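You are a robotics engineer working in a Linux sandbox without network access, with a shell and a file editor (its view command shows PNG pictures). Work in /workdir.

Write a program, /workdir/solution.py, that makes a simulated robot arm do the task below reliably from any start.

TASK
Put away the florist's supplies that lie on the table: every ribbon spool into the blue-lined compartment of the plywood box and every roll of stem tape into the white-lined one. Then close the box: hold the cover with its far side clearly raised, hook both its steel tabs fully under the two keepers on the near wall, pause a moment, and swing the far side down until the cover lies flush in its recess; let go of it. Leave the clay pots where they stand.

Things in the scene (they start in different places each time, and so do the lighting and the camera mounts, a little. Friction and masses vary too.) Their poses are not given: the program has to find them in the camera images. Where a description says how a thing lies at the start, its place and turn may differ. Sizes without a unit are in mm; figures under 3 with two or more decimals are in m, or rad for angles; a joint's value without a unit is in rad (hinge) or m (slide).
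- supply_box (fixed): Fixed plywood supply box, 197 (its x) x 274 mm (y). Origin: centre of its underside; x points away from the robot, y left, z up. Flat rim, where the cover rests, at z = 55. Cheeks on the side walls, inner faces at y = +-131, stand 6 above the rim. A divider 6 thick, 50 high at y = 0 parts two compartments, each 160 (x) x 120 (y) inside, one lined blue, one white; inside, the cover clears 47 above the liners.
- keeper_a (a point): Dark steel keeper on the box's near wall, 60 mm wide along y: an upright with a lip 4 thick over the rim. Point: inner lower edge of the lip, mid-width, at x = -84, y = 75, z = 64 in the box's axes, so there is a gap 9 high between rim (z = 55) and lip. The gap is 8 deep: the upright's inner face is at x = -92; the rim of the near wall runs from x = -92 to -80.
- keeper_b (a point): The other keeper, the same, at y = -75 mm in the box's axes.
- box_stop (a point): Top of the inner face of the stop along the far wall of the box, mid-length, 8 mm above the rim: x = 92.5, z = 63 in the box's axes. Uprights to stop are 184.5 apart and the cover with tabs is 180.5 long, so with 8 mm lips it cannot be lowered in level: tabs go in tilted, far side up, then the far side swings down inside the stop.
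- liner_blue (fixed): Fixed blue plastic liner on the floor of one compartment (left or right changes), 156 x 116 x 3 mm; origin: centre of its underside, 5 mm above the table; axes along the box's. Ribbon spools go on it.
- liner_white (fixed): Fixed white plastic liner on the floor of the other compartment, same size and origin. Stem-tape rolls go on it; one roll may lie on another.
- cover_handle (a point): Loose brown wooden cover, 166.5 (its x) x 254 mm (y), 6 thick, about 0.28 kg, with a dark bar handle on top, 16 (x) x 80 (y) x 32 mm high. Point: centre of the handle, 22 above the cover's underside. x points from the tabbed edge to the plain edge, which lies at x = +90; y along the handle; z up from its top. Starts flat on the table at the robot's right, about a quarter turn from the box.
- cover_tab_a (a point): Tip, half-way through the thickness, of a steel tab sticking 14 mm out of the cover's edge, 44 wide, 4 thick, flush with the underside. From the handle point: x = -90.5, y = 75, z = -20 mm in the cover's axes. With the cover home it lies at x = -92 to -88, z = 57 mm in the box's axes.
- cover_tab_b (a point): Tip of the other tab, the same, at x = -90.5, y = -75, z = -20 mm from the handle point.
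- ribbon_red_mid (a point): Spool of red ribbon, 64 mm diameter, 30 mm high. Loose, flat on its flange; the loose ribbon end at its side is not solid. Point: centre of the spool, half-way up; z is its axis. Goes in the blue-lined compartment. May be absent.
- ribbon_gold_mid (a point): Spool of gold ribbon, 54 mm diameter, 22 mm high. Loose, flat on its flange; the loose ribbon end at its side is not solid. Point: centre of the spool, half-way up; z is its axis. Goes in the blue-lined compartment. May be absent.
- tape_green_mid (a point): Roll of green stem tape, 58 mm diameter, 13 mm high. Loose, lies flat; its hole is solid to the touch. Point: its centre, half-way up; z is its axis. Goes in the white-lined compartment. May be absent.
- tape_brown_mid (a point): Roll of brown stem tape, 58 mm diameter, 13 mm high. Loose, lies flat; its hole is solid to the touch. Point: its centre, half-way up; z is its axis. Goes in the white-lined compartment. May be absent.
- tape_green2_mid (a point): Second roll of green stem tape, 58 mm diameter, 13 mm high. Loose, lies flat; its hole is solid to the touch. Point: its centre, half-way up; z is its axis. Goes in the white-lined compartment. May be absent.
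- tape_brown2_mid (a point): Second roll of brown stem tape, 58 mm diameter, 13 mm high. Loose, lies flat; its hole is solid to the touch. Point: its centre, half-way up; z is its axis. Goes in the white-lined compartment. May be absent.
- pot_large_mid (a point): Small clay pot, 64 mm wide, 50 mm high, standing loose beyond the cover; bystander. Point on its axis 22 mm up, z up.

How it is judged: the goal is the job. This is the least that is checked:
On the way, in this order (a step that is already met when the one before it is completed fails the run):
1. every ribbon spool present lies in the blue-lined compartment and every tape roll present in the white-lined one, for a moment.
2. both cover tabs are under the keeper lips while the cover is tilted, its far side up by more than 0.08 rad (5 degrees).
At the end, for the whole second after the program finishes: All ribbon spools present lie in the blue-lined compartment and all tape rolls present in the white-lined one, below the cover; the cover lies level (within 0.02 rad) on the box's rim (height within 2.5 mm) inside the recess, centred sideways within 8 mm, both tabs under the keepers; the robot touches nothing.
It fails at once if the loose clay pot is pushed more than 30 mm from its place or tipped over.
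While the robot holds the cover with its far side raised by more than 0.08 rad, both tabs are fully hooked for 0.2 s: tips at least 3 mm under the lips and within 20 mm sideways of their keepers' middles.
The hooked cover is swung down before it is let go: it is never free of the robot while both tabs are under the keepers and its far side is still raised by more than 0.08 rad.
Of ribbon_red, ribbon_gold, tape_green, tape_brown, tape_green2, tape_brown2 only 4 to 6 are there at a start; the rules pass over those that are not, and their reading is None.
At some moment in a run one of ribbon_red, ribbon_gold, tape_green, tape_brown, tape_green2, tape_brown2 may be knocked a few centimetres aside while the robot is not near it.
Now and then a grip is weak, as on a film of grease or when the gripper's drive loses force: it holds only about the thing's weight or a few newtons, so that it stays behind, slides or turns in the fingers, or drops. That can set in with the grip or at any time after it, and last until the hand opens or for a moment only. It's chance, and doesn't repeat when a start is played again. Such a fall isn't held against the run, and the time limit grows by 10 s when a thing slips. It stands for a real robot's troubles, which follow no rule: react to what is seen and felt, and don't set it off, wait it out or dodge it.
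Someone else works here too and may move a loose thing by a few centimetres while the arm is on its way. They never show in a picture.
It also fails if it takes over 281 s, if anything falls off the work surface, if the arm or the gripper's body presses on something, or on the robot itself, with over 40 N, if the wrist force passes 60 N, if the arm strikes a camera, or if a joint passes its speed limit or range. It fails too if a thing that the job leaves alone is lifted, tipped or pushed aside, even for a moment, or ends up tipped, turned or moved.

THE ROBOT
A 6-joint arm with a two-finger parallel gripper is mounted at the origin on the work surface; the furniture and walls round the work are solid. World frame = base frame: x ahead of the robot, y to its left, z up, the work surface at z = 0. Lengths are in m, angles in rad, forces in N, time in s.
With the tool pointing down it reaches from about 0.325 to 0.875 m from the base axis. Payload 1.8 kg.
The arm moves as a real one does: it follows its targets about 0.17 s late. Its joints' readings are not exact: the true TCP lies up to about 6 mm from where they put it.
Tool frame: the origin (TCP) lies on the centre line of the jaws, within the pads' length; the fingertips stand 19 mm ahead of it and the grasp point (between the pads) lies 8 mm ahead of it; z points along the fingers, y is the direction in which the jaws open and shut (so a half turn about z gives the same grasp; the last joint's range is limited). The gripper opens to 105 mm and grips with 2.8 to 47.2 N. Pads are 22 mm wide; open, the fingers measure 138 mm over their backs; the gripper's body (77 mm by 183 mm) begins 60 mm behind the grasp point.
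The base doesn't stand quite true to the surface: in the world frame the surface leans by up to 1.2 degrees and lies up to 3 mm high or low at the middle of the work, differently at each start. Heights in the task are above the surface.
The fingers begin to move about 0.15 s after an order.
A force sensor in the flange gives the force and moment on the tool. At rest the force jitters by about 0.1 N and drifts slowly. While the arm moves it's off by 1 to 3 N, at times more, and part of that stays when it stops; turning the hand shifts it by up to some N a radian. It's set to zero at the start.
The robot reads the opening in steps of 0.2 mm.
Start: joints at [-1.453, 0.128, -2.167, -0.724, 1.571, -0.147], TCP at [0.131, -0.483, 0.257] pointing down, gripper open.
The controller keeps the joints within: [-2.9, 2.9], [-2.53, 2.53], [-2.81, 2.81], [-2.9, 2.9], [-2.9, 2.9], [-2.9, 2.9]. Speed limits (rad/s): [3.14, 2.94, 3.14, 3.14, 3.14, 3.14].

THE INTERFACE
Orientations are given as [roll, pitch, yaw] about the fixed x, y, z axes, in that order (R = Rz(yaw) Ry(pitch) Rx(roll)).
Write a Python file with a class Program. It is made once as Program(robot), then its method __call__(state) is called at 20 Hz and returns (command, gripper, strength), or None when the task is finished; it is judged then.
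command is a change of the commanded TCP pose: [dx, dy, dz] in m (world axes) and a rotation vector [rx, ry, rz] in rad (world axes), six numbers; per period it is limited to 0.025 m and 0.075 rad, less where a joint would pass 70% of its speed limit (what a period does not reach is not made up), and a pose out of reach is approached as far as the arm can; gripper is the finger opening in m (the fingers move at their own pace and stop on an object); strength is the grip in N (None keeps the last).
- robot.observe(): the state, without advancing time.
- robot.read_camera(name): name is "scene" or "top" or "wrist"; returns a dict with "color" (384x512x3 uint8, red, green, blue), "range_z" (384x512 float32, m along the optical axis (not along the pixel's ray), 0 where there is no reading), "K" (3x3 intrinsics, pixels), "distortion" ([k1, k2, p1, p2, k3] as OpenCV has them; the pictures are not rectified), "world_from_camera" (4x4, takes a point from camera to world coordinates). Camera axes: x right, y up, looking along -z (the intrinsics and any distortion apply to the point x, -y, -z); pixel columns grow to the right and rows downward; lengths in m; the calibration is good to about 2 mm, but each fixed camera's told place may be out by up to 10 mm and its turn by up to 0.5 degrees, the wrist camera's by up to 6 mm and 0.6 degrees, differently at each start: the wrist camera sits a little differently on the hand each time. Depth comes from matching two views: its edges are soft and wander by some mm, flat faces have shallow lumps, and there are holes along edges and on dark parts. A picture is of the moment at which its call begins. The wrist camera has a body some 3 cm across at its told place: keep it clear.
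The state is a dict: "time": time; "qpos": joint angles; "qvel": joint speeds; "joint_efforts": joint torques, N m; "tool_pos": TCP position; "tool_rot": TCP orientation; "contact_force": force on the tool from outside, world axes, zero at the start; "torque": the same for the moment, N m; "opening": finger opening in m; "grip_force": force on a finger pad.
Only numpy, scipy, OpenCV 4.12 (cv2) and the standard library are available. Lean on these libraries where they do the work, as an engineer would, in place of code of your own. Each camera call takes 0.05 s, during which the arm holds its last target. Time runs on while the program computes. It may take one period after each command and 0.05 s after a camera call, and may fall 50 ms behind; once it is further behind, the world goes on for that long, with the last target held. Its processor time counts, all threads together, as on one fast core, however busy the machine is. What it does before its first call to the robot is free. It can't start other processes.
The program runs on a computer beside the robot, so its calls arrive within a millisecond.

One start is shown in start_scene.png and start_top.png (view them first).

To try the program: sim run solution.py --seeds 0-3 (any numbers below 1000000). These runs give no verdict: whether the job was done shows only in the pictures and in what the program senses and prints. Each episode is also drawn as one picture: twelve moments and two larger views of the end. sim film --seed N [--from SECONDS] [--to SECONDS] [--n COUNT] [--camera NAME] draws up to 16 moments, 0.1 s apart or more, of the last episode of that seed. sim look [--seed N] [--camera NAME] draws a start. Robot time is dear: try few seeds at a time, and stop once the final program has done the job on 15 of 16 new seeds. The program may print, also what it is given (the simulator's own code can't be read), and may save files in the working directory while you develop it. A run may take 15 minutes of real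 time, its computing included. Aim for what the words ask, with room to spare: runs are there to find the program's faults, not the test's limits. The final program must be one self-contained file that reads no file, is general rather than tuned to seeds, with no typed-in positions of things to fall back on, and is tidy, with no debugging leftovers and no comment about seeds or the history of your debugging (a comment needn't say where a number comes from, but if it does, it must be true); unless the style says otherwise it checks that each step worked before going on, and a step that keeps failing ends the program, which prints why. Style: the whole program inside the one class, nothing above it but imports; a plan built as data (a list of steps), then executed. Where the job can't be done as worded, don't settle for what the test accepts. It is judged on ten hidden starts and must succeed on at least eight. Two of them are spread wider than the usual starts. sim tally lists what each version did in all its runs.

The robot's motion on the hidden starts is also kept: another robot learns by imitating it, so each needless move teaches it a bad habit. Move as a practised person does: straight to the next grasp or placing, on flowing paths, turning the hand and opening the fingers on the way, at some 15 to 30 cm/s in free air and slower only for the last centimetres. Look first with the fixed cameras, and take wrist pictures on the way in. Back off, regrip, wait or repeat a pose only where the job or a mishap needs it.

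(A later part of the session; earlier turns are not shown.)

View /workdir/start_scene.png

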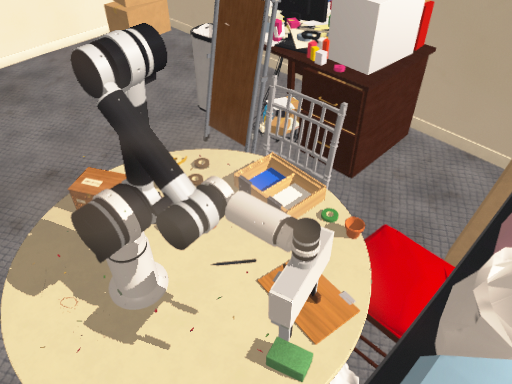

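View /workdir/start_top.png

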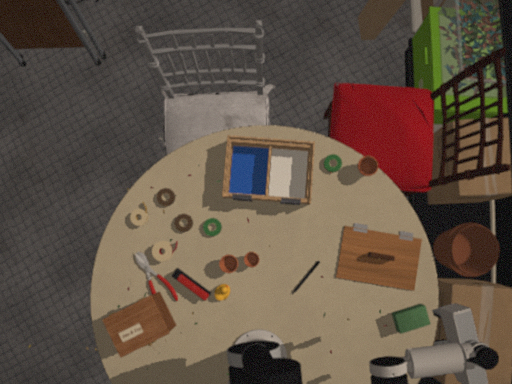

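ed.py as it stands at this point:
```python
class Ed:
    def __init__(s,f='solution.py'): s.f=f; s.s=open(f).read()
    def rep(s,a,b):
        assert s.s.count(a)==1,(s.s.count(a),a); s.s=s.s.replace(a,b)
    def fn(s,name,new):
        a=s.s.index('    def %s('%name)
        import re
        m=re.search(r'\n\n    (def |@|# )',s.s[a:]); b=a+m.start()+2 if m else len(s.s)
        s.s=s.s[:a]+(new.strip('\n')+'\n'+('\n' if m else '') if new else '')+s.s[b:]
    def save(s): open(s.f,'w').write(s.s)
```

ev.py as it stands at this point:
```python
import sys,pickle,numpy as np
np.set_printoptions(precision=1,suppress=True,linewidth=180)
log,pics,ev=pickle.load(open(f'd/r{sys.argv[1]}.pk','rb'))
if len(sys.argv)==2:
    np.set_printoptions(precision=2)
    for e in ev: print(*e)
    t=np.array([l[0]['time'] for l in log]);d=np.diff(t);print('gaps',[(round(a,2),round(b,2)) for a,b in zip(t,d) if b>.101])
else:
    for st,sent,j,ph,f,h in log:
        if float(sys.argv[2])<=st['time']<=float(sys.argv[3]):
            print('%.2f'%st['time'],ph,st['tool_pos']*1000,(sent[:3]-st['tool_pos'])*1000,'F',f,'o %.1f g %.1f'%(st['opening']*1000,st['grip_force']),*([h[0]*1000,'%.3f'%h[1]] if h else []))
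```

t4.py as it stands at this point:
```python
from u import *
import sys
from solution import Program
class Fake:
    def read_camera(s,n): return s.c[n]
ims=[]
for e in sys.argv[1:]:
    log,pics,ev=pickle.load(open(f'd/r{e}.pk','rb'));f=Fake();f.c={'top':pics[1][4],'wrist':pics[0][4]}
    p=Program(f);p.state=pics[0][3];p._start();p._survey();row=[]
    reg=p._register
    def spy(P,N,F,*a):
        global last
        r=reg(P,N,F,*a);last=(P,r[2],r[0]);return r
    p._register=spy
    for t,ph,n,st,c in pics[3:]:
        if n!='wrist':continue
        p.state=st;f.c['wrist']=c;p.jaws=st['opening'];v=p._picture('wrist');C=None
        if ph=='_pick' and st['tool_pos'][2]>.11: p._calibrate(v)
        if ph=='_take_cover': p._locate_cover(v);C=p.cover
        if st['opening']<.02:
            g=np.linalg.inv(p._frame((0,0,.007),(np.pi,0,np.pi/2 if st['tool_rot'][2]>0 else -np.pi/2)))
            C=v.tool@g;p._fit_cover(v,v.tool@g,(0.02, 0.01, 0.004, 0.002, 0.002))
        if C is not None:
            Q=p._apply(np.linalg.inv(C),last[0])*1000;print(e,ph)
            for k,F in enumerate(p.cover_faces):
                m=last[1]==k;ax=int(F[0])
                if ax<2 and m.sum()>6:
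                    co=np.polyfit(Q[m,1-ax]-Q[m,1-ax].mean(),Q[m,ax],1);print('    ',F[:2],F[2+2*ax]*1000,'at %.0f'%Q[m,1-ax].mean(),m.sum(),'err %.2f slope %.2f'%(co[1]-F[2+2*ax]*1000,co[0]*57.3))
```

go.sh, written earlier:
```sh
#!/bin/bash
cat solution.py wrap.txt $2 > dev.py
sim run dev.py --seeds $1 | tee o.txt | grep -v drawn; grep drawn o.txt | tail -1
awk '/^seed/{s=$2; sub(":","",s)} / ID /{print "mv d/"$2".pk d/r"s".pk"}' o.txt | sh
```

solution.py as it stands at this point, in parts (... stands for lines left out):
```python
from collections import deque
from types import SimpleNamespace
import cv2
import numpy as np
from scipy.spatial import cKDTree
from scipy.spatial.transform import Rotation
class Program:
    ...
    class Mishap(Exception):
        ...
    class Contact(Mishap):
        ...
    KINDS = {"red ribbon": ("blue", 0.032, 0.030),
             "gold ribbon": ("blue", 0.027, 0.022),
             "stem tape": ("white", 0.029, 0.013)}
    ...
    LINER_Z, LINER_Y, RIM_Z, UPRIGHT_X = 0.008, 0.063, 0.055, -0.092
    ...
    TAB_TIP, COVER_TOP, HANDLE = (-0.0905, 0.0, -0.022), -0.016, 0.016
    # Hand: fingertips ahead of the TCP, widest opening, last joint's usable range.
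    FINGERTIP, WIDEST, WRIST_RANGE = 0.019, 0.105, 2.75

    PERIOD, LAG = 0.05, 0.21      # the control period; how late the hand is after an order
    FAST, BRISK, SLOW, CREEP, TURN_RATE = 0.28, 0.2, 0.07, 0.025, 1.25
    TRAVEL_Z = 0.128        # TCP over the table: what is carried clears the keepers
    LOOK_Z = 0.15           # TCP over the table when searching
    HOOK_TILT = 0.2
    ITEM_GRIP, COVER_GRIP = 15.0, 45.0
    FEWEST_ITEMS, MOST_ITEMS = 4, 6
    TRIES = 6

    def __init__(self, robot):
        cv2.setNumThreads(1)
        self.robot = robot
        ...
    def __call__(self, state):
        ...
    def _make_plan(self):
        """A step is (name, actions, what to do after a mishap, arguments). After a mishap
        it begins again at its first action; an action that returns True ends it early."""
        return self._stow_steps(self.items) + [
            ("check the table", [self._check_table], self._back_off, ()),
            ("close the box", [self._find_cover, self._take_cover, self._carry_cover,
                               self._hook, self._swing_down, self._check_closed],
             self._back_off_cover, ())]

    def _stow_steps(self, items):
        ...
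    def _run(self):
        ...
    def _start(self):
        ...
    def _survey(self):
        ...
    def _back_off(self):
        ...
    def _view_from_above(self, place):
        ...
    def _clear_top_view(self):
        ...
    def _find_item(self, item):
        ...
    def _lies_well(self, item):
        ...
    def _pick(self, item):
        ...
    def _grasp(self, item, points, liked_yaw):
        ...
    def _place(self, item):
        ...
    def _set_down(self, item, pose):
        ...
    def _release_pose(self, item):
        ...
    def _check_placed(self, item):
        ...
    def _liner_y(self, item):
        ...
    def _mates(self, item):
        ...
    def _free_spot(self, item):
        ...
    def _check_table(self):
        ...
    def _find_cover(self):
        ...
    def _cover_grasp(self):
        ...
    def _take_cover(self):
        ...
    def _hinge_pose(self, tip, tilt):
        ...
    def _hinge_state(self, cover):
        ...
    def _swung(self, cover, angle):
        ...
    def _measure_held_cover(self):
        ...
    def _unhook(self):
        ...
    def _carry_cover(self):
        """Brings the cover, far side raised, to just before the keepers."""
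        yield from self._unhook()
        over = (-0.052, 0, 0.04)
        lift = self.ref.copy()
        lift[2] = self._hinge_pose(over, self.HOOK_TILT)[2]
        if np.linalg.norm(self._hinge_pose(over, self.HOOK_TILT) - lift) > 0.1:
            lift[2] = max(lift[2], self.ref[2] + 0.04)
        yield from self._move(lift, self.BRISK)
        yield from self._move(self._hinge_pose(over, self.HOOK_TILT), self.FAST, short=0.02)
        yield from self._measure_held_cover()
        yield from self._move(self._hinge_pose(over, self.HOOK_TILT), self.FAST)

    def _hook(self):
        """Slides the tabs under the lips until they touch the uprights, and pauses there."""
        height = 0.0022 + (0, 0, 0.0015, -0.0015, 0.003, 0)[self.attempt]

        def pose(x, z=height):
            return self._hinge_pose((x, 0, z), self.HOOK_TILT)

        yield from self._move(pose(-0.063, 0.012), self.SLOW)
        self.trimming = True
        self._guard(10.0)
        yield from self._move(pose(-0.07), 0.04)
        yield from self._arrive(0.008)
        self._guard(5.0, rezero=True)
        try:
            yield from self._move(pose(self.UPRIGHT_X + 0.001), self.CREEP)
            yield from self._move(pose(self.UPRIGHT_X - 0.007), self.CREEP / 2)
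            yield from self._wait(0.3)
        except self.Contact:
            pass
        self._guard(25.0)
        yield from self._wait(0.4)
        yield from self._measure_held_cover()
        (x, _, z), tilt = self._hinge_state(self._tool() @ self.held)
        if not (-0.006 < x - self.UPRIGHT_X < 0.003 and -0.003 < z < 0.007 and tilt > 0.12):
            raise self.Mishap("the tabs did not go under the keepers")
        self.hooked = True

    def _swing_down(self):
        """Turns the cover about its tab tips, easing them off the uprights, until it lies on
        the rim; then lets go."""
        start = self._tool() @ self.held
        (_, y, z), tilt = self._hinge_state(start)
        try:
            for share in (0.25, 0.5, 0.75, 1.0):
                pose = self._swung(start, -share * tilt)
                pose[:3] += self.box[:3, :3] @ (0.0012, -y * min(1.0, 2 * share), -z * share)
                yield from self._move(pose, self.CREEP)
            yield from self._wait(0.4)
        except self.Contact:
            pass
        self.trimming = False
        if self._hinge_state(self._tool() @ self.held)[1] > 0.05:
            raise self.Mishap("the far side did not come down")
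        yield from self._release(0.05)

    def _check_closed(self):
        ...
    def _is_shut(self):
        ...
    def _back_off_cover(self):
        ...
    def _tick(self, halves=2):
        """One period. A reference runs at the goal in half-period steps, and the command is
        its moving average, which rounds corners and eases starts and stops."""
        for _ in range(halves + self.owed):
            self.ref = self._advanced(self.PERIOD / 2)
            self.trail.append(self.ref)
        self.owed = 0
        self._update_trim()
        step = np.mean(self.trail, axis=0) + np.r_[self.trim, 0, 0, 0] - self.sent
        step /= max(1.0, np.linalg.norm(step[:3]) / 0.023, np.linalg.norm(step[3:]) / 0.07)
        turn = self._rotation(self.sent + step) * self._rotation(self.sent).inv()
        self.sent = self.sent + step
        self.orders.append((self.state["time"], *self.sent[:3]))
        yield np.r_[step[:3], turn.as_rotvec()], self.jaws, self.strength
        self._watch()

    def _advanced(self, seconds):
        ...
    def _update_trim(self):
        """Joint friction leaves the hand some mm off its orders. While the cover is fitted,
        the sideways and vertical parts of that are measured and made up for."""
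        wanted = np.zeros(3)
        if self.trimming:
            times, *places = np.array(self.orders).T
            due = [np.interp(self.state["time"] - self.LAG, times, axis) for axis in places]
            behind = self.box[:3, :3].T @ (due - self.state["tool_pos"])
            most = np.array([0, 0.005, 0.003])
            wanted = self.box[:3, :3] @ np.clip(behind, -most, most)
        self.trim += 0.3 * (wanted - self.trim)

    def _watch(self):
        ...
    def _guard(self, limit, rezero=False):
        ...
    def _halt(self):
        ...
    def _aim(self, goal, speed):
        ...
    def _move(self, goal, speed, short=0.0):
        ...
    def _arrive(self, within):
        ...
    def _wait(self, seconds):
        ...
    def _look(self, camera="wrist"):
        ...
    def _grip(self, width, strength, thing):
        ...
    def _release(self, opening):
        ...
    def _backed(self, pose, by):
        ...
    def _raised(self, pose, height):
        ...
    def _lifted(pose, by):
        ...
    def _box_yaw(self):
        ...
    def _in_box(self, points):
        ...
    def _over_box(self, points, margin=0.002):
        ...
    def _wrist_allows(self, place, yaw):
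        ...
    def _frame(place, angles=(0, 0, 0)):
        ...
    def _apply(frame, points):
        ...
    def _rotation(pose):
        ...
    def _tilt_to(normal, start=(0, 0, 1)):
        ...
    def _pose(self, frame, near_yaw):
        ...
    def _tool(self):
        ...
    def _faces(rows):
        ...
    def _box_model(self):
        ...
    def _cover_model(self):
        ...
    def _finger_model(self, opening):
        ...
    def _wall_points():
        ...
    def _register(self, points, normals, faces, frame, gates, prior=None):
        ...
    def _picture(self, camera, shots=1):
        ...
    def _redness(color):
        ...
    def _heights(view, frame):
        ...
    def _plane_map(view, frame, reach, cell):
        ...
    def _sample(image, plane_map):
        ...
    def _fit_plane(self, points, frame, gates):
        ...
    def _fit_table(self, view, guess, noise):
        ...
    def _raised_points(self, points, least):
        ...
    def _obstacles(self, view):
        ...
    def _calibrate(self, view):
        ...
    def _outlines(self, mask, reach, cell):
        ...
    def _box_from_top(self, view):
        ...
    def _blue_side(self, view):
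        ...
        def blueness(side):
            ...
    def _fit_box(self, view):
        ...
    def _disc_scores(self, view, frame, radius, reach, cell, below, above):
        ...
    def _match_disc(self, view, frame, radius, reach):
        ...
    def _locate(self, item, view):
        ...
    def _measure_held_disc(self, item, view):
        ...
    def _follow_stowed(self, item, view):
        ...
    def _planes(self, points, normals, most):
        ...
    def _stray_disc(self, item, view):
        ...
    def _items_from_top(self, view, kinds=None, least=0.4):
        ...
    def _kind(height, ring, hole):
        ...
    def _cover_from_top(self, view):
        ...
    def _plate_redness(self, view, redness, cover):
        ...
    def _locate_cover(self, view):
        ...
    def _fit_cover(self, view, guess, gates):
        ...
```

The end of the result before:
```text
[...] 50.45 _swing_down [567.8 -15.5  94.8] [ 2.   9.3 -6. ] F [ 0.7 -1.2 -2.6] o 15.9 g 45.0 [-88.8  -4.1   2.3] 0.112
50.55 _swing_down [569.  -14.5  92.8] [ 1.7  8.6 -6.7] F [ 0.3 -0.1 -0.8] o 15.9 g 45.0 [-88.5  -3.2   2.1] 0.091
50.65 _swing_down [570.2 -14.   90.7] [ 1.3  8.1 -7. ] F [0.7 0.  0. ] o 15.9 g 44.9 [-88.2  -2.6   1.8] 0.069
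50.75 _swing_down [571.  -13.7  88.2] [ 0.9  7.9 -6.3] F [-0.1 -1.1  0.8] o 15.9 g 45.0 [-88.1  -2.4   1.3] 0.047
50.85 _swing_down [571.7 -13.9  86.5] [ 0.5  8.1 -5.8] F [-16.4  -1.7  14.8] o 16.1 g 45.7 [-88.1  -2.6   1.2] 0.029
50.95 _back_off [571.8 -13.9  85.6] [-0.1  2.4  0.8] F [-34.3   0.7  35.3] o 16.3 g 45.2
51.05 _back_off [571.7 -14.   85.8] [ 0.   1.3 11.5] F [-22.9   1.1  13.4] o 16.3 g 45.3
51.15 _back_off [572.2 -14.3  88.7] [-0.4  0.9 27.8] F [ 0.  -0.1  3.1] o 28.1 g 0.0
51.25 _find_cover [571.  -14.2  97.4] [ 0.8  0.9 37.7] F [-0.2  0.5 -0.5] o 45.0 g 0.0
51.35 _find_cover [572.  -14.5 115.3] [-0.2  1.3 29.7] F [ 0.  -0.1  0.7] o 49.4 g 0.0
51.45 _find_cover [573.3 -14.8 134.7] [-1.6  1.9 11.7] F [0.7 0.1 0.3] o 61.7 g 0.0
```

```bash
cd /workdir; python3 - <<'E'
from ed import Ed
e=Ed()
e.fn('_hook','''
    def _hook(self):
        """Slides the tabs under the lips until they touch the uprights, and pauses there.
        The long, shallow run-up lets the joints' friction settle before the gap."""
        entry = 0.0027 + (0, 0, 0.0015, -0.0015, 0.003, 0)[self.attempt]

        def pose(x):
            return self._hinge_pose((x, 0, entry + 0.11 * (x + 0.08)), self.HOOK_TILT)

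        yield from self._move(pose(self.RUN_UP_X), 0.12)
        self._guard(15.0)
        yield from self._move(pose(-0.06), 0.06)
        self.trimming = True
        yield from self._move(pose(-0.075), 0.035)
        self._guard(20.0, rezero=True)
        self._aim(pose(self.UPRIGHT_X - 0.007), self.CREEP)
        pressed = 0
        for _ in range(45):
            yield from self._tick()
            if self._hinge_state(self._tool() @ self.held)[0][0] < -0.085:
                self.speed = self.CREEP / 2
            push = (self.state["contact_force"] - self.rest_force) @ self.box[:3, 0]
            pressed = pressed + 1 if push > 4.5 else 0
            if pressed > 1:
                break
        self._halt()
        self._guard(25.0)
        yield from self._wait(0.4)
        yield from self._measure_held_cover()
        (x, _, z), tilt = self._hinge_state(self._tool() @ self.held)
        if not (-0.006 < x - self.UPRIGHT_X < 0.003 and -0.003 < z < 0.007 and tilt > 0.12):
            raise self.Mishap("the tabs did not go under the keepers")
        self.hooked = True
''')
e.rep("over = (-0.052, 0, 0.04)","over = (self.RUN_UP_X, 0, 0.04)")
e.rep("    HOOK_TILT = 0.2\n","    HOOK_TILT, RUN_UP_X = 0.2, -0.035\n    GAIN = 0.6\n")
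e.rep("(0.0012, -y * min(1.0, 2 * share), -z * share)","(0.0003, -y * min(1.0, 2 * share), -z * share)")
e.rep("self.orders.append((self.state[\"time\"], *self.sent[:3]))","self.orders.append((self.state[\"time\"], *(self.sent[:3] - self.trim)))")
e.rep('''            most = np.array([0, 0.005, 0.003])
            wanted = self.box[:3, :3] @ np.clip(behind, -most, most)
        self.trim += 0.3 *''','''            wanted = self.box[:3, :3] @ (behind * (0, self.GAIN, self.GAIN))
        self.trim += 0.5 *''')
e.save()
E
cat > conly.txt <<'E'

Full=Program
class Program(Full):
    def _fly(s):
        p=np.array([*s.box[:2,3],0.14,0,0,s._box_yaw()])
        yield from s._move(p,s.FAST,0.02); s._fit_box((yield from s._look()))
        yield from s._arrive(0.02); v=yield from s._look(); s._calibrate(v); s._fit_box(v)
    def _make_plan(s):
        return [("fly",[s._fly],s._back_off,())]+super()._make_plan()[-1:]
E
(cat conly.txt; echo "    GAIN=0.0") > c0.txt
cat > hk.py <<'E'
import sys,pickle,numpy as np
np.set_printoptions(precision=1,suppress=True,linewidth=200,formatter={'float':lambda v:'%5.1f'%v})
for s in sys.argv[1:]:
    log,pics,ev=pickle.load(open(f'd/r{s}.pk','rb'))
    L=[l for l in log if l[3] in('_hook','_swing_down') and l[5]]
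    t1=[e[0] for e in ev if e[1]=='_hook'][-1];L=[l for l in L if l[0]['time']>=t1]
    H=[l for l in L if l[3]=='_hook'];S=[l for l in L if l[3]!='_hook']
    xs=[-50,-60,-65,-70,-75,-78,-81,-84,-87,-90,-91.5];k=[next((l for l in H if l[5][0][0]*1000<x and l[5][0][2]<.02),H[-1]) for x in xs]+[H[-1]]+S[::5]+S[-1:]
    print('seed',s,'hook %.1f s'%(H[-1][0]['time']-t1))
    for i,n in enumerate('xyz'): print(' ',n,np.array([l[5][0][i]*1000 for l in k]))
    for i,n in enumerate('XYZ'): print(' ',n,np.array([l[4][i] for l in k]))
    print('  t',np.array([l[5][1]*100 for l in k]))
E
./go.sh 1-4 c0.txt; python3 hk.py 1 2 3 4;./go.sh 1-4 conly.txt; python3 hk.py 1 2 3 4
```

```text
seed 1: ran (15.2 s)
  peaks (forces smoothed over 0.04 s; joint_speed as a share of its limit): {'wrist_N': 17.38, 'joint_speed': 0.5}
  printed:
    final tip [-92.5  -4.4  -0.2] 0.0005
    Done: the supplies are stowed and the box is closed.
    ID 024b588a items 6
seed 2: ran (15.8 s)
  peaks (forces smoothed over 0.04 s; joint_speed as a share of its limit): {'wrist_N': 20.66, 'joint_speed': 0.56}
  printed:
    final tip [-92.9  -0.1  -0.1] 0.0016
    Done: the supplies are stowed and the box is closed.
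    ID 02119254 items 6
seed 3: ran (49.45 s)
  peaks (forces smoothed over 0.04 s; joint_speed as a share of its limit): {'wrist_N': 16.94, 'joint_speed': 0.54}; upsets: ['ribbon_red was moved 25 mm at 1.7 s', 'tape_green2 knocked at 34.5 s']
  printed:
    final tip [-92.4  -7.2   1.8] 0.0086
    14.1 s, close the box: the cover does not lie flush.
    final tip [-92.5  -6.3   1.8] 0.0091
    23.2 s, close the box: the cover does not lie flush.
    29.6 s, close the box: the tabs did not go under the keepers.
    final tip [-92.5  -8.1   1.7] 0.0084
    36.0 s, close the box: the cover does not lie flush.
    42.5 s, close the box: the tabs did not go under the keepers.
    final tip [-92.5  -7.6   1.7] 0.0091
    48.1 s, close the box: the cover does not lie flush.
    Stopped: could not close the box in 6 tries.
    ID 020565f7 items 5
seed 4: ran (15.45 s)
  peaks (forces smoothed over 0.04 s; joint_speed as a share of its limit): {'wrist_N': 14.91, 'joint_speed': 0.29}
  printed:
    final tip [-93.1  -0.1   0.1] -0.0034
    Done: the supplies are stowed and the box is closed.
    ID 0245cb8a items 4
4 run
seed 4 drawn, picture: /workdir/pics/film_28_4.png
seed 1 hook 2.7 s
  x [-52.4 -61.7 -65.1 -70.4 -76.4 -78.9 -81.4 -85.1 -87.6 -91.0 -91.9 -92.1 -91.8 -92.1 -92.2 -92.1 -92.2 -92.3 -92.3]
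  y [  1.6   2.3   1.0  -0.1  -0.5  -0.6  -0.6  -0.6  -0.6  -0.6  -0.6  -0.8  -0.8  -0.7  -3.7  -4.0  -3.9  -3.8  -3.8]
  z [  4.9   3.7   4.5   4.6   3.9   3.7   3.5   3.1   2.8   2.4   2.3   3.9   3.3   3.5   3.7   3.3   2.5   1.8   1.7]
  X [ -0.4  -0.8   0.0   0.7   0.4   0.2   0.4   0.9   0.2   0.0   3.2   3.7   3.7  14.3  15.4  12.9  10.8   9.2   9.7]
  Y [ -0.0  -0.7   0.0   0.5  -0.0  -0.2   0.5   0.1   0.0   0.6   0.4   1.8   1.7   5.9   5.0   5.1   6.2   5.4   5.7]
  Z [  0.2   0.5   0.0   0.7   0.1   0.3   0.6  -0.1   0.3   0.3  -0.3  -6.5  -6.8  -3.9  -4.2   0.6   3.6   3.5   3.3]
  t [ 19.7  19.6  19.8  20.0  19.9  20.0  20.0  20.0  20.0  20.0  20.0  20.8  21.5  20.7  16.5  11.3   6.0   1.8   1.4]
seed 2 hook 2.7 s
  x [-51.8 -61.5 -65.2 -70.4 -76.2 -78.6 -81.0 -84.6 -87.0 -91.1 -91.8 -92.0 -91.7 -91.7 -91.8 -91.9 -92.0 -91.9 -92.0]
  y [ -0.7  -0.4  -0.2  -0.1   0.2   0.2   0.3   0.3   0.4   0.5   0.5   0.5   0.9   0.8   0.6  -0.0  -0.6  -0.8  -0.8]
  z [  6.7   5.3   4.9   4.5   4.2   4.1   4.1   4.1   3.8   2.6   2.6   3.3   2.7   2.0   1.0   0.2  -0.8  -1.2  -1.0]
  X [ -0.7  -0.7   0.0   0.6   0.1   0.1  -0.3  -0.5  -0.1  -0.4   4.9  10.5  10.4  18.2  15.5  14.4  13.4  10.0  -2.1]
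  Y [ -0.8   0.0   0.0   0.5  -0.4  -0.3  -0.0  -0.0  -0.4  -0.7  -1.2  -0.6  -0.8  -1.4  -0.0   0.9   1.8   2.8   4.6]
  Z [ -0.4  -0.4   0.0   0.1   0.6   0.1   0.2  -0.0   0.3   0.1   0.5  -1.9  -1.7   4.0   2.1   3.0   4.7   7.8  24.2]
  t [ 20.1  19.9  19.9  19.9  20.0  20.1  20.1  20.2  20.2  20.0  20.1  20.7  21.3  20.7  16.2  10.8   5.5   1.4   1.1]
seed 3 hook 2.7 s
  x [-52.8 -60.5 -65.3 -70.4 -76.3 -78.8 -81.3 -85.0 -87.5 -90.9 -91.8 -92.6 -92.1 -92.4 -92.4 -92.2 -92.2 -92.4 -92.5]
  y [  0.9   2.0   2.0   0.5  -0.4  -0.6  -0.6  -0.6  -0.6  -0.6  -0.6  -0.6  -0.3  -0.1  -2.1  -4.6  -4.9  -4.6  -4.5]
  z [  4.6   3.3   4.5   4.6   3.9   3.7   3.5   3.1   2.8   2.4   2.3   3.5   2.3   2.9   3.0   2.8   2.3   1.8   1.7]
  X [ -0.8  -0.5   0.0   0.4   0.3   0.1   0.9   0.2   0.1   0.5   1.8   3.9   6.6  13.5  12.6  11.2   8.6   6.2   6.4]
  Y [ -0.7   0.1   0.0  -0.2  -0.5  -0.5   0.1  -0.7  -0.0  -0.6  -0.3   0.7   0.4   1.6   3.6   2.9   3.0   4.7   4.5]
  Z [ -1.2  -1.1   0.0  -0.2  -0.1  -0.6   0.0  -0.1  -0.1  -0.1  -0.5 -11.5 -10.9  -6.5  -5.8  -2.1   2.0   1.4   1.1]
  t [ 19.6  19.4  19.8  19.9  19.9  20.0  20.0  20.0  20.0  20.0  20.0  20.6  21.8  21.0  16.6  11.3   5.9   1.6   1.2]
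seed 4 hook 2.8 s
  x [-52.5 -60.5 -65.6 -70.4 -76.2 -78.8 -81.3 -85.0 -87.5 -90.9 -91.9 -92.4 -92.2 -92.5 -92.5 -92.4 -92.5 -92.6 -92.6]
  y [ -0.6  -0.4  -0.4  -0.3  -0.3  -0.2  -0.2  -0.1  -0.1  -0.1  -0.0  -0.1  -0.9  -0.8  -0.8  -0.8  -0.8  -0.8  -0.8]
  z [  5.2   3.4   4.1   4.4   3.9   3.7   3.4   3.0   2.8   2.4   2.3   4.2   3.6   3.9   3.8   3.1   2.1   1.3   1.3]
  X [  0.1  -0.2   0.0   0.1  -0.3  -0.0  -0.2   0.2  -0.5  -0.1  -0.1   1.6   1.7  14.5  11.9   9.4   8.4   8.4   7.9]
  Y [ -0.7  -0.7   0.0  -0.0  -0.4  -0.3  -0.6  -0.8  -0.0   0.0  -0.1   0.1   0.9  -3.0  -1.7  -2.2  -1.5  -1.3  -1.3]
  Z [ -0.4  -1.3   0.0   0.2   0.0   0.4  -0.1   0.2   0.3   0.5   0.1  -5.2  -4.9  -1.9  -2.4   1.5   1.9   1.6   1.7]
  t [ 19.8  19.5  19.8  20.0  20.0  20.0  20.0  20.0  20.0  20.0  20.0  20.9  21.5  20.6  16.2  11.1   5.7   1.4   1.0]
seed 1: ran (15.2 s)
  peaks (forces smoothed over 0.04 s; joint_speed as a share of its limit): {'wrist_N': 14.0, 'joint_speed': 0.5}
  printed:
    final tip [-92.6  -3.3  -0.2] 0.0009
    Done: the supplies are stowed and the box is closed.
    ID 024b588a items 6
seed 2: ran (15.85 s)
  peaks (forces smoothed over 0.04 s; joint_speed as a share of its limit): {'wrist_N': 21.74, 'joint_speed': 0.56}
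  printed:
    final tip [-92.7  -2.2  -0.1] 0.0018
    Done: the supplies are stowed and the box is closed.
    ID 02119254 items 6
seed 3: ran (24.65 s)
  peaks (forces smoothed over 0.04 s; joint_speed as a share of its limit): {'wrist_N': 16.06, 'joint_speed': 0.54}; upsets: ['ribbon_red was moved 25 mm at 1.7 s']
  printed:
    final tip [-92.4  -6.2   1.9] 0.0079
    14.1 s, close the box: the cover does not lie flush.
    final tip [-92.9  -4.2  -0.7] 0.0038
    Done: the supplies are stowed and the box is closed.
    ID 020565f7 items 5
seed 4: ran (15.4 s)
  peaks (forces smoothed over 0.04 s; joint_speed as a share of its limit): {'wrist_N': 16.16, 'joint_speed': 0.29}
  printed:
    final tip [-93.2  -1.    0.1] -0.0046
    Done: the supplies are stowed and the box is closed.
    ID 0245cb8a items 4
4 run
seed 4 drawn, picture: /workdir/pics/film_32_4.png
seed 1 hook 2.7 s
  x [-52.5 -60.1 -65.1 -70.2 -76.0 -78.7 -81.4 -84.1 -88.1 -90.1 -91.9 -92.2 -92.0 -92.1 -92.1 -92.2 -92.2 -92.3 -92.4]
  y [  1.4   2.4  -0.3  -1.2  -0.4  -0.3  -0.4  -0.4  -0.3  -0.4  -0.5  -0.6  -0.6  -0.6  -3.2  -2.9  -2.6  -2.6  -2.6]
  z [  4.7   3.3   5.5   5.4   4.1   3.5   2.8   2.1   1.7   2.3   2.5   3.3   3.0   3.6   3.1   2.3   1.3   0.6   0.5]
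  X [ -0.4  -0.6   0.0   0.6   0.4   0.2   0.4   0.5   0.2  -0.0   1.5   8.8   8.9  12.5  13.2  11.8  10.9   9.8  10.4]
  Y [ -0.1  -0.2   0.0   0.5   0.0  -0.1   0.5   0.1   0.1   0.3  -0.0   1.9   1.9   1.1   3.7   1.0   1.6   1.1   1.4]
  Z [  0.3   0.3   0.0   0.5   0.1   0.4   0.7  -0.1   0.2   0.0  -0.1  -1.6  -1.9  -2.6  -0.1   1.6   2.5   1.9   1.8]
  t [ 19.6  19.4  19.8  20.0  20.1  20.1  20.0  19.8  19.8  19.9  20.0  20.7  21.2  20.9  16.9  11.6   6.2   2.1   1.7]
seed 2 hook 2.7 s
  x [-51.6 -60.9 -66.5 -70.3 -75.1 -79.1 -81.5 -85.0 -87.4 -91.0 -91.8 -92.0 -91.7 -91.7 -91.9 -91.9 -92.0 -92.0 -92.0]
  y [ -0.6  -0.1   0.1   0.3   0.5   0.5   0.5   0.6   0.5  -0.6  -0.7  -0.8  -0.7  -0.7  -0.8  -1.4  -1.9  -2.2  -2.3]
  z [  6.9   5.8   5.0   4.1   3.5   3.2   3.2   3.2   2.9   1.8   1.7   2.8   2.3   1.5   0.5   0.2  -0.7  -1.0  -0.8]
  X [ -0.7  -0.7  -0.3   0.6  -0.1   0.1  -0.3  -0.5  -0.2  -0.4   4.1   9.9  10.0  16.9  15.9  14.0  12.7   9.9  -2.8]
  Y [ -0.8   0.0  -0.3   0.5  -0.7  -0.3  -0.0  -0.0  -0.3  -0.7   0.3  -1.5  -1.4  -2.1   0.4   1.1   1.4   2.1   4.0]
  Z [ -0.4  -0.4   0.3   0.0   0.2   0.0   0.2  -0.1   0.2   0.0  -0.1  -1.7  -1.8   4.4   1.0   1.5   4.2   6.7  21.7]
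  t [ 20.2  20.2  20.2  20.0  19.9  19.9  19.9  20.0  20.1  19.9  20.0  20.7  21.3  20.8  16.1  10.7   5.3   1.2   0.9]
seed 3 hook 2.8 s
  x [-52.9 -60.6 -65.2 -70.1 -75.8 -78.4 -81.1 -85.2 -88.0 -90.6 -91.6 -92.7 -92.1 -92.4 -92.2 -92.1 -92.3 -92.4 -92.4]
  y [  2.5   1.3  -0.9  -0.8  -0.3  -0.4  -0.4  -0.4  -0.4  -0.3  -0.2  -0.4  -0.3  -0.3  -1.9  -2.7  -2.2  -2.2  -2.2]
  z [  4.2   3.5   5.9   5.4   4.3   3.7   3.1   2.1   1.5   1.0   1.2   3.4   2.3   2.9   2.4   1.9   1.0   0.5   0.4]
  X [ -0.1   0.0   0.0  -0.4   0.3  -0.1   0.3  -0.5  -0.1  -0.3  -0.3  11.0  11.1  14.2  11.3   9.0   7.7   6.3   6.4]
  Y [ -0.2   0.0   0.0  -0.2  -0.1   0.0  -0.4   0.5  -0.5  -0.1  -0.4   1.2   1.0   1.3   3.0   4.5   4.1   4.9   5.0]
  Z [ -0.7  -1.6   0.0  -0.3   0.1   0.1  -0.3   0.4  -0.8  -0.7  -0.7  -6.9  -7.3  -5.3  -2.0   2.7   2.5   2.2   2.1]
  t [ 19.6  19.4  19.9  20.1  20.2  20.1  20.1  19.9  19.8  19.6  19.7  20.7  22.1  21.6  17.2  11.8   6.2   1.9   1.5]
seed 4 hook 2.7 s
  x [-52.6 -60.6 -65.6 -70.2 -75.7 -78.1 -81.9 -84.5 -87.1 -90.8 -91.9 -92.6 -92.3 -92.3 -92.4 -92.4 -92.4 -92.4 -92.4]
  y [ -0.4  -0.0   0.0   0.0   0.1   0.1   0.1   0.2   0.2   0.2   0.2   0.1  -0.3  -0.3  -0.3  -0.3  -0.3  -0.3  -0.3]
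  z [  5.0   3.2   4.9   5.3   4.6   4.2   3.6   3.2   2.8   2.3   2.1   2.9   2.4   1.8   0.7   0.3  -0.5  -0.9  -1.0]
  X [  0.1  -0.3   0.0   0.2  -0.3  -0.0   0.2   0.3  -0.5  -0.1  -0.1   8.9   8.9  15.2  14.9  13.0  11.3   9.5   9.5]
  Y [ -0.7  -0.8   0.0  -0.0  -0.4  -0.3  -0.3  -0.8  -0.0   0.0  -0.1  -1.1  -1.5  -2.1  -1.8  -2.1  -0.8   0.0   0.1]
  Z [ -0.4  -1.4   0.0   0.1   0.0   0.4   0.2   0.2   0.3   0.5   0.1  -1.5  -1.6   3.9   1.5   1.9   5.6   7.0   8.0]
  t [ 19.8  19.5  19.8  20.1  20.3  20.3  20.3  20.3  20.3  20.2  20.2  20.8  21.6  21.1  16.5  11.1   5.7   1.5   1.1]
```

```bash
cd /workdir; python3 ev.py 3 | grep -e cover -e box -e grip; python3 t4.py 3 | head -60; python3 - <<'E'
import pickle,cv2,numpy as np
log,pics,ev=pickle.load(open(f'd/r3.pk','rb'))
P=[p[4]['color'][...,::-1] for p in pics[3:]]
cv2.imwrite('pics/w.png',np.vstack([np.hstack(P[:4]),np.hstack(P[4:8])]))
E
```

View /workdir/pics/w.png

```text
2.65   box [571.1 -10.5  -1.7] [ 0.53 -0.67  1.4 ]
3.0   box [571.3 -10.5  -1.9] [ 0.47 -0.7   1.4 ]
3.0 _find_cover
3.0 _take_cover
4.3   cover [-4.3 -4.3 -1.4] [-0.69 -0.76 -0.11]
5.0   cover [ 0.6  0.8 -0.3] [ 0.05  0.19 -0.16]
5.6 _grip
6.05   gripped 15.9 tipz 3.7 [-0.1  0.3 -1.9] 44.999240040779114
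6.05 _carry_cover
8.9   cover [-1.1  0.5 -0.4] [ 0.05 -0.03  0.18]
11.75   cover [-1.   0.3 -0.1] [ 0.3  -0.52  0.48]
14.05   cover [-0.1 -2.   0.8] [-1.45  0.27  0.32]
14.05 _back_off_cover
14.2 _find_cover
14.4   cover [ 0.2  0.6 -0. ] [-0.03 -0.01  0.1 ]
14.4 _take_cover
14.65   cover [-0.2 -0.3 -0.1] [ 0.08 -0.01 -0.05]
15.35   cover [-0.1  0.8 -0.1] [ 0.08 -0.03  0.06]
15.95 _grip
16.4   gripped 15.9 tipz 63.5 [-0.1 -0.9 -0.8] 44.99891996383667
16.4 _carry_cover
18.0   cover [-0.1  0.9 -0.5] [-0.52  0.11  0.12]
20.9   cover [-1.  -0.2  0. ] [ 0.38 -0.79  0.45]
23.2   cover [-0.4 -1.4 -1.8] [-0.59  0.48  0.26]
3 _take_cover
     [0. 1.] 90.0 at -15 200 err -0.25 slope 0.09
     [ 0. -1.] -76.5 at -32 49 err 1.01 slope 0.30
     [1. 1.] 127.0 at -39 45 err -0.67 slope 0.07
     [ 1. -1.] -127.0 at 6 207 err 0.11 slope -0.18
     [ 0. -1.] -76.5 at -110 34 err 0.36 slope -0.00
     [ 0. -1.] -65.0 at -74 55 err 0.02 slope -0.07
     [ 1. -1.] -53.0 at -70 13 err 0.30 slope 0.09
     [1. 1.] -97.0 at -69 12 err 1.66 slope -0.57
3 _take_cover
     [0. 1.] 90.0 at -40 196 err -0.51 slope -0.11
     [ 0. -1.] -76.5 at 0 130 err 0.49 slope -0.09
     [ 0. -1.] -76.5 at -109 27 err 0.70 slope 0.05
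     [ 0. -1.] -65.0 at -75 56 err 0.32 slope -0.03
     [ 1. -1.] -53.0 at -69 13 err -0.24 slope 0.13
     [1. 1.] -97.0 at -69 11 err 0.32 slope -0.49
3 _unhook
     [0. 1.] 90.0 at -4 142 err -1.72 slope -0.30
     [ 0. -1.] -76.5 at 0 144 err 0.29 slope -0.54
     [ 0. -1.] -76.5 at -102 11 err 0.73 slope 8.19
     [ 0. -1.] -65.0 at -75 55 err -0.91 slope -0.00
     [ 1. -1.] -53.0 at -70 11 err -0.86 slope -0.08
     [1. 1.] -97.0 at -69 10 err 0.48 slope -0.89
3 _hook
     [0. 1.] 90.0 at -1 137 err -1.41 slope -0.11
     [ 0. -1.] -76.5 at -1 131 err -0.30 slope -0.24
     [ 0. -1.] -76.5 at -102 9 err 0.20 slope 0.25
     [ 0. -1.] -65.0 at -75 55 err -0.10 slope 0.00
     [ 1. -1.] -53.0 at -69 12 err -0.88 slope 0.71
     [1. 1.] -97.0 at -70 13 err 0.47 slope 0.03
Traceback (most recent call last):
  File "/workdir/t4.py", line 19, in <module>
    if ph=='_take_cover': p._locate_cover(v);C=p.cover
                          ~~~~~~~~~~~~~~~^^^
  File "/workdir/solution.py", line 1209, in _locate_cover
    raise self.Mishap("the cover is not where it was seen")
solution.Program.Mishap: the cover is not where it was seen
```

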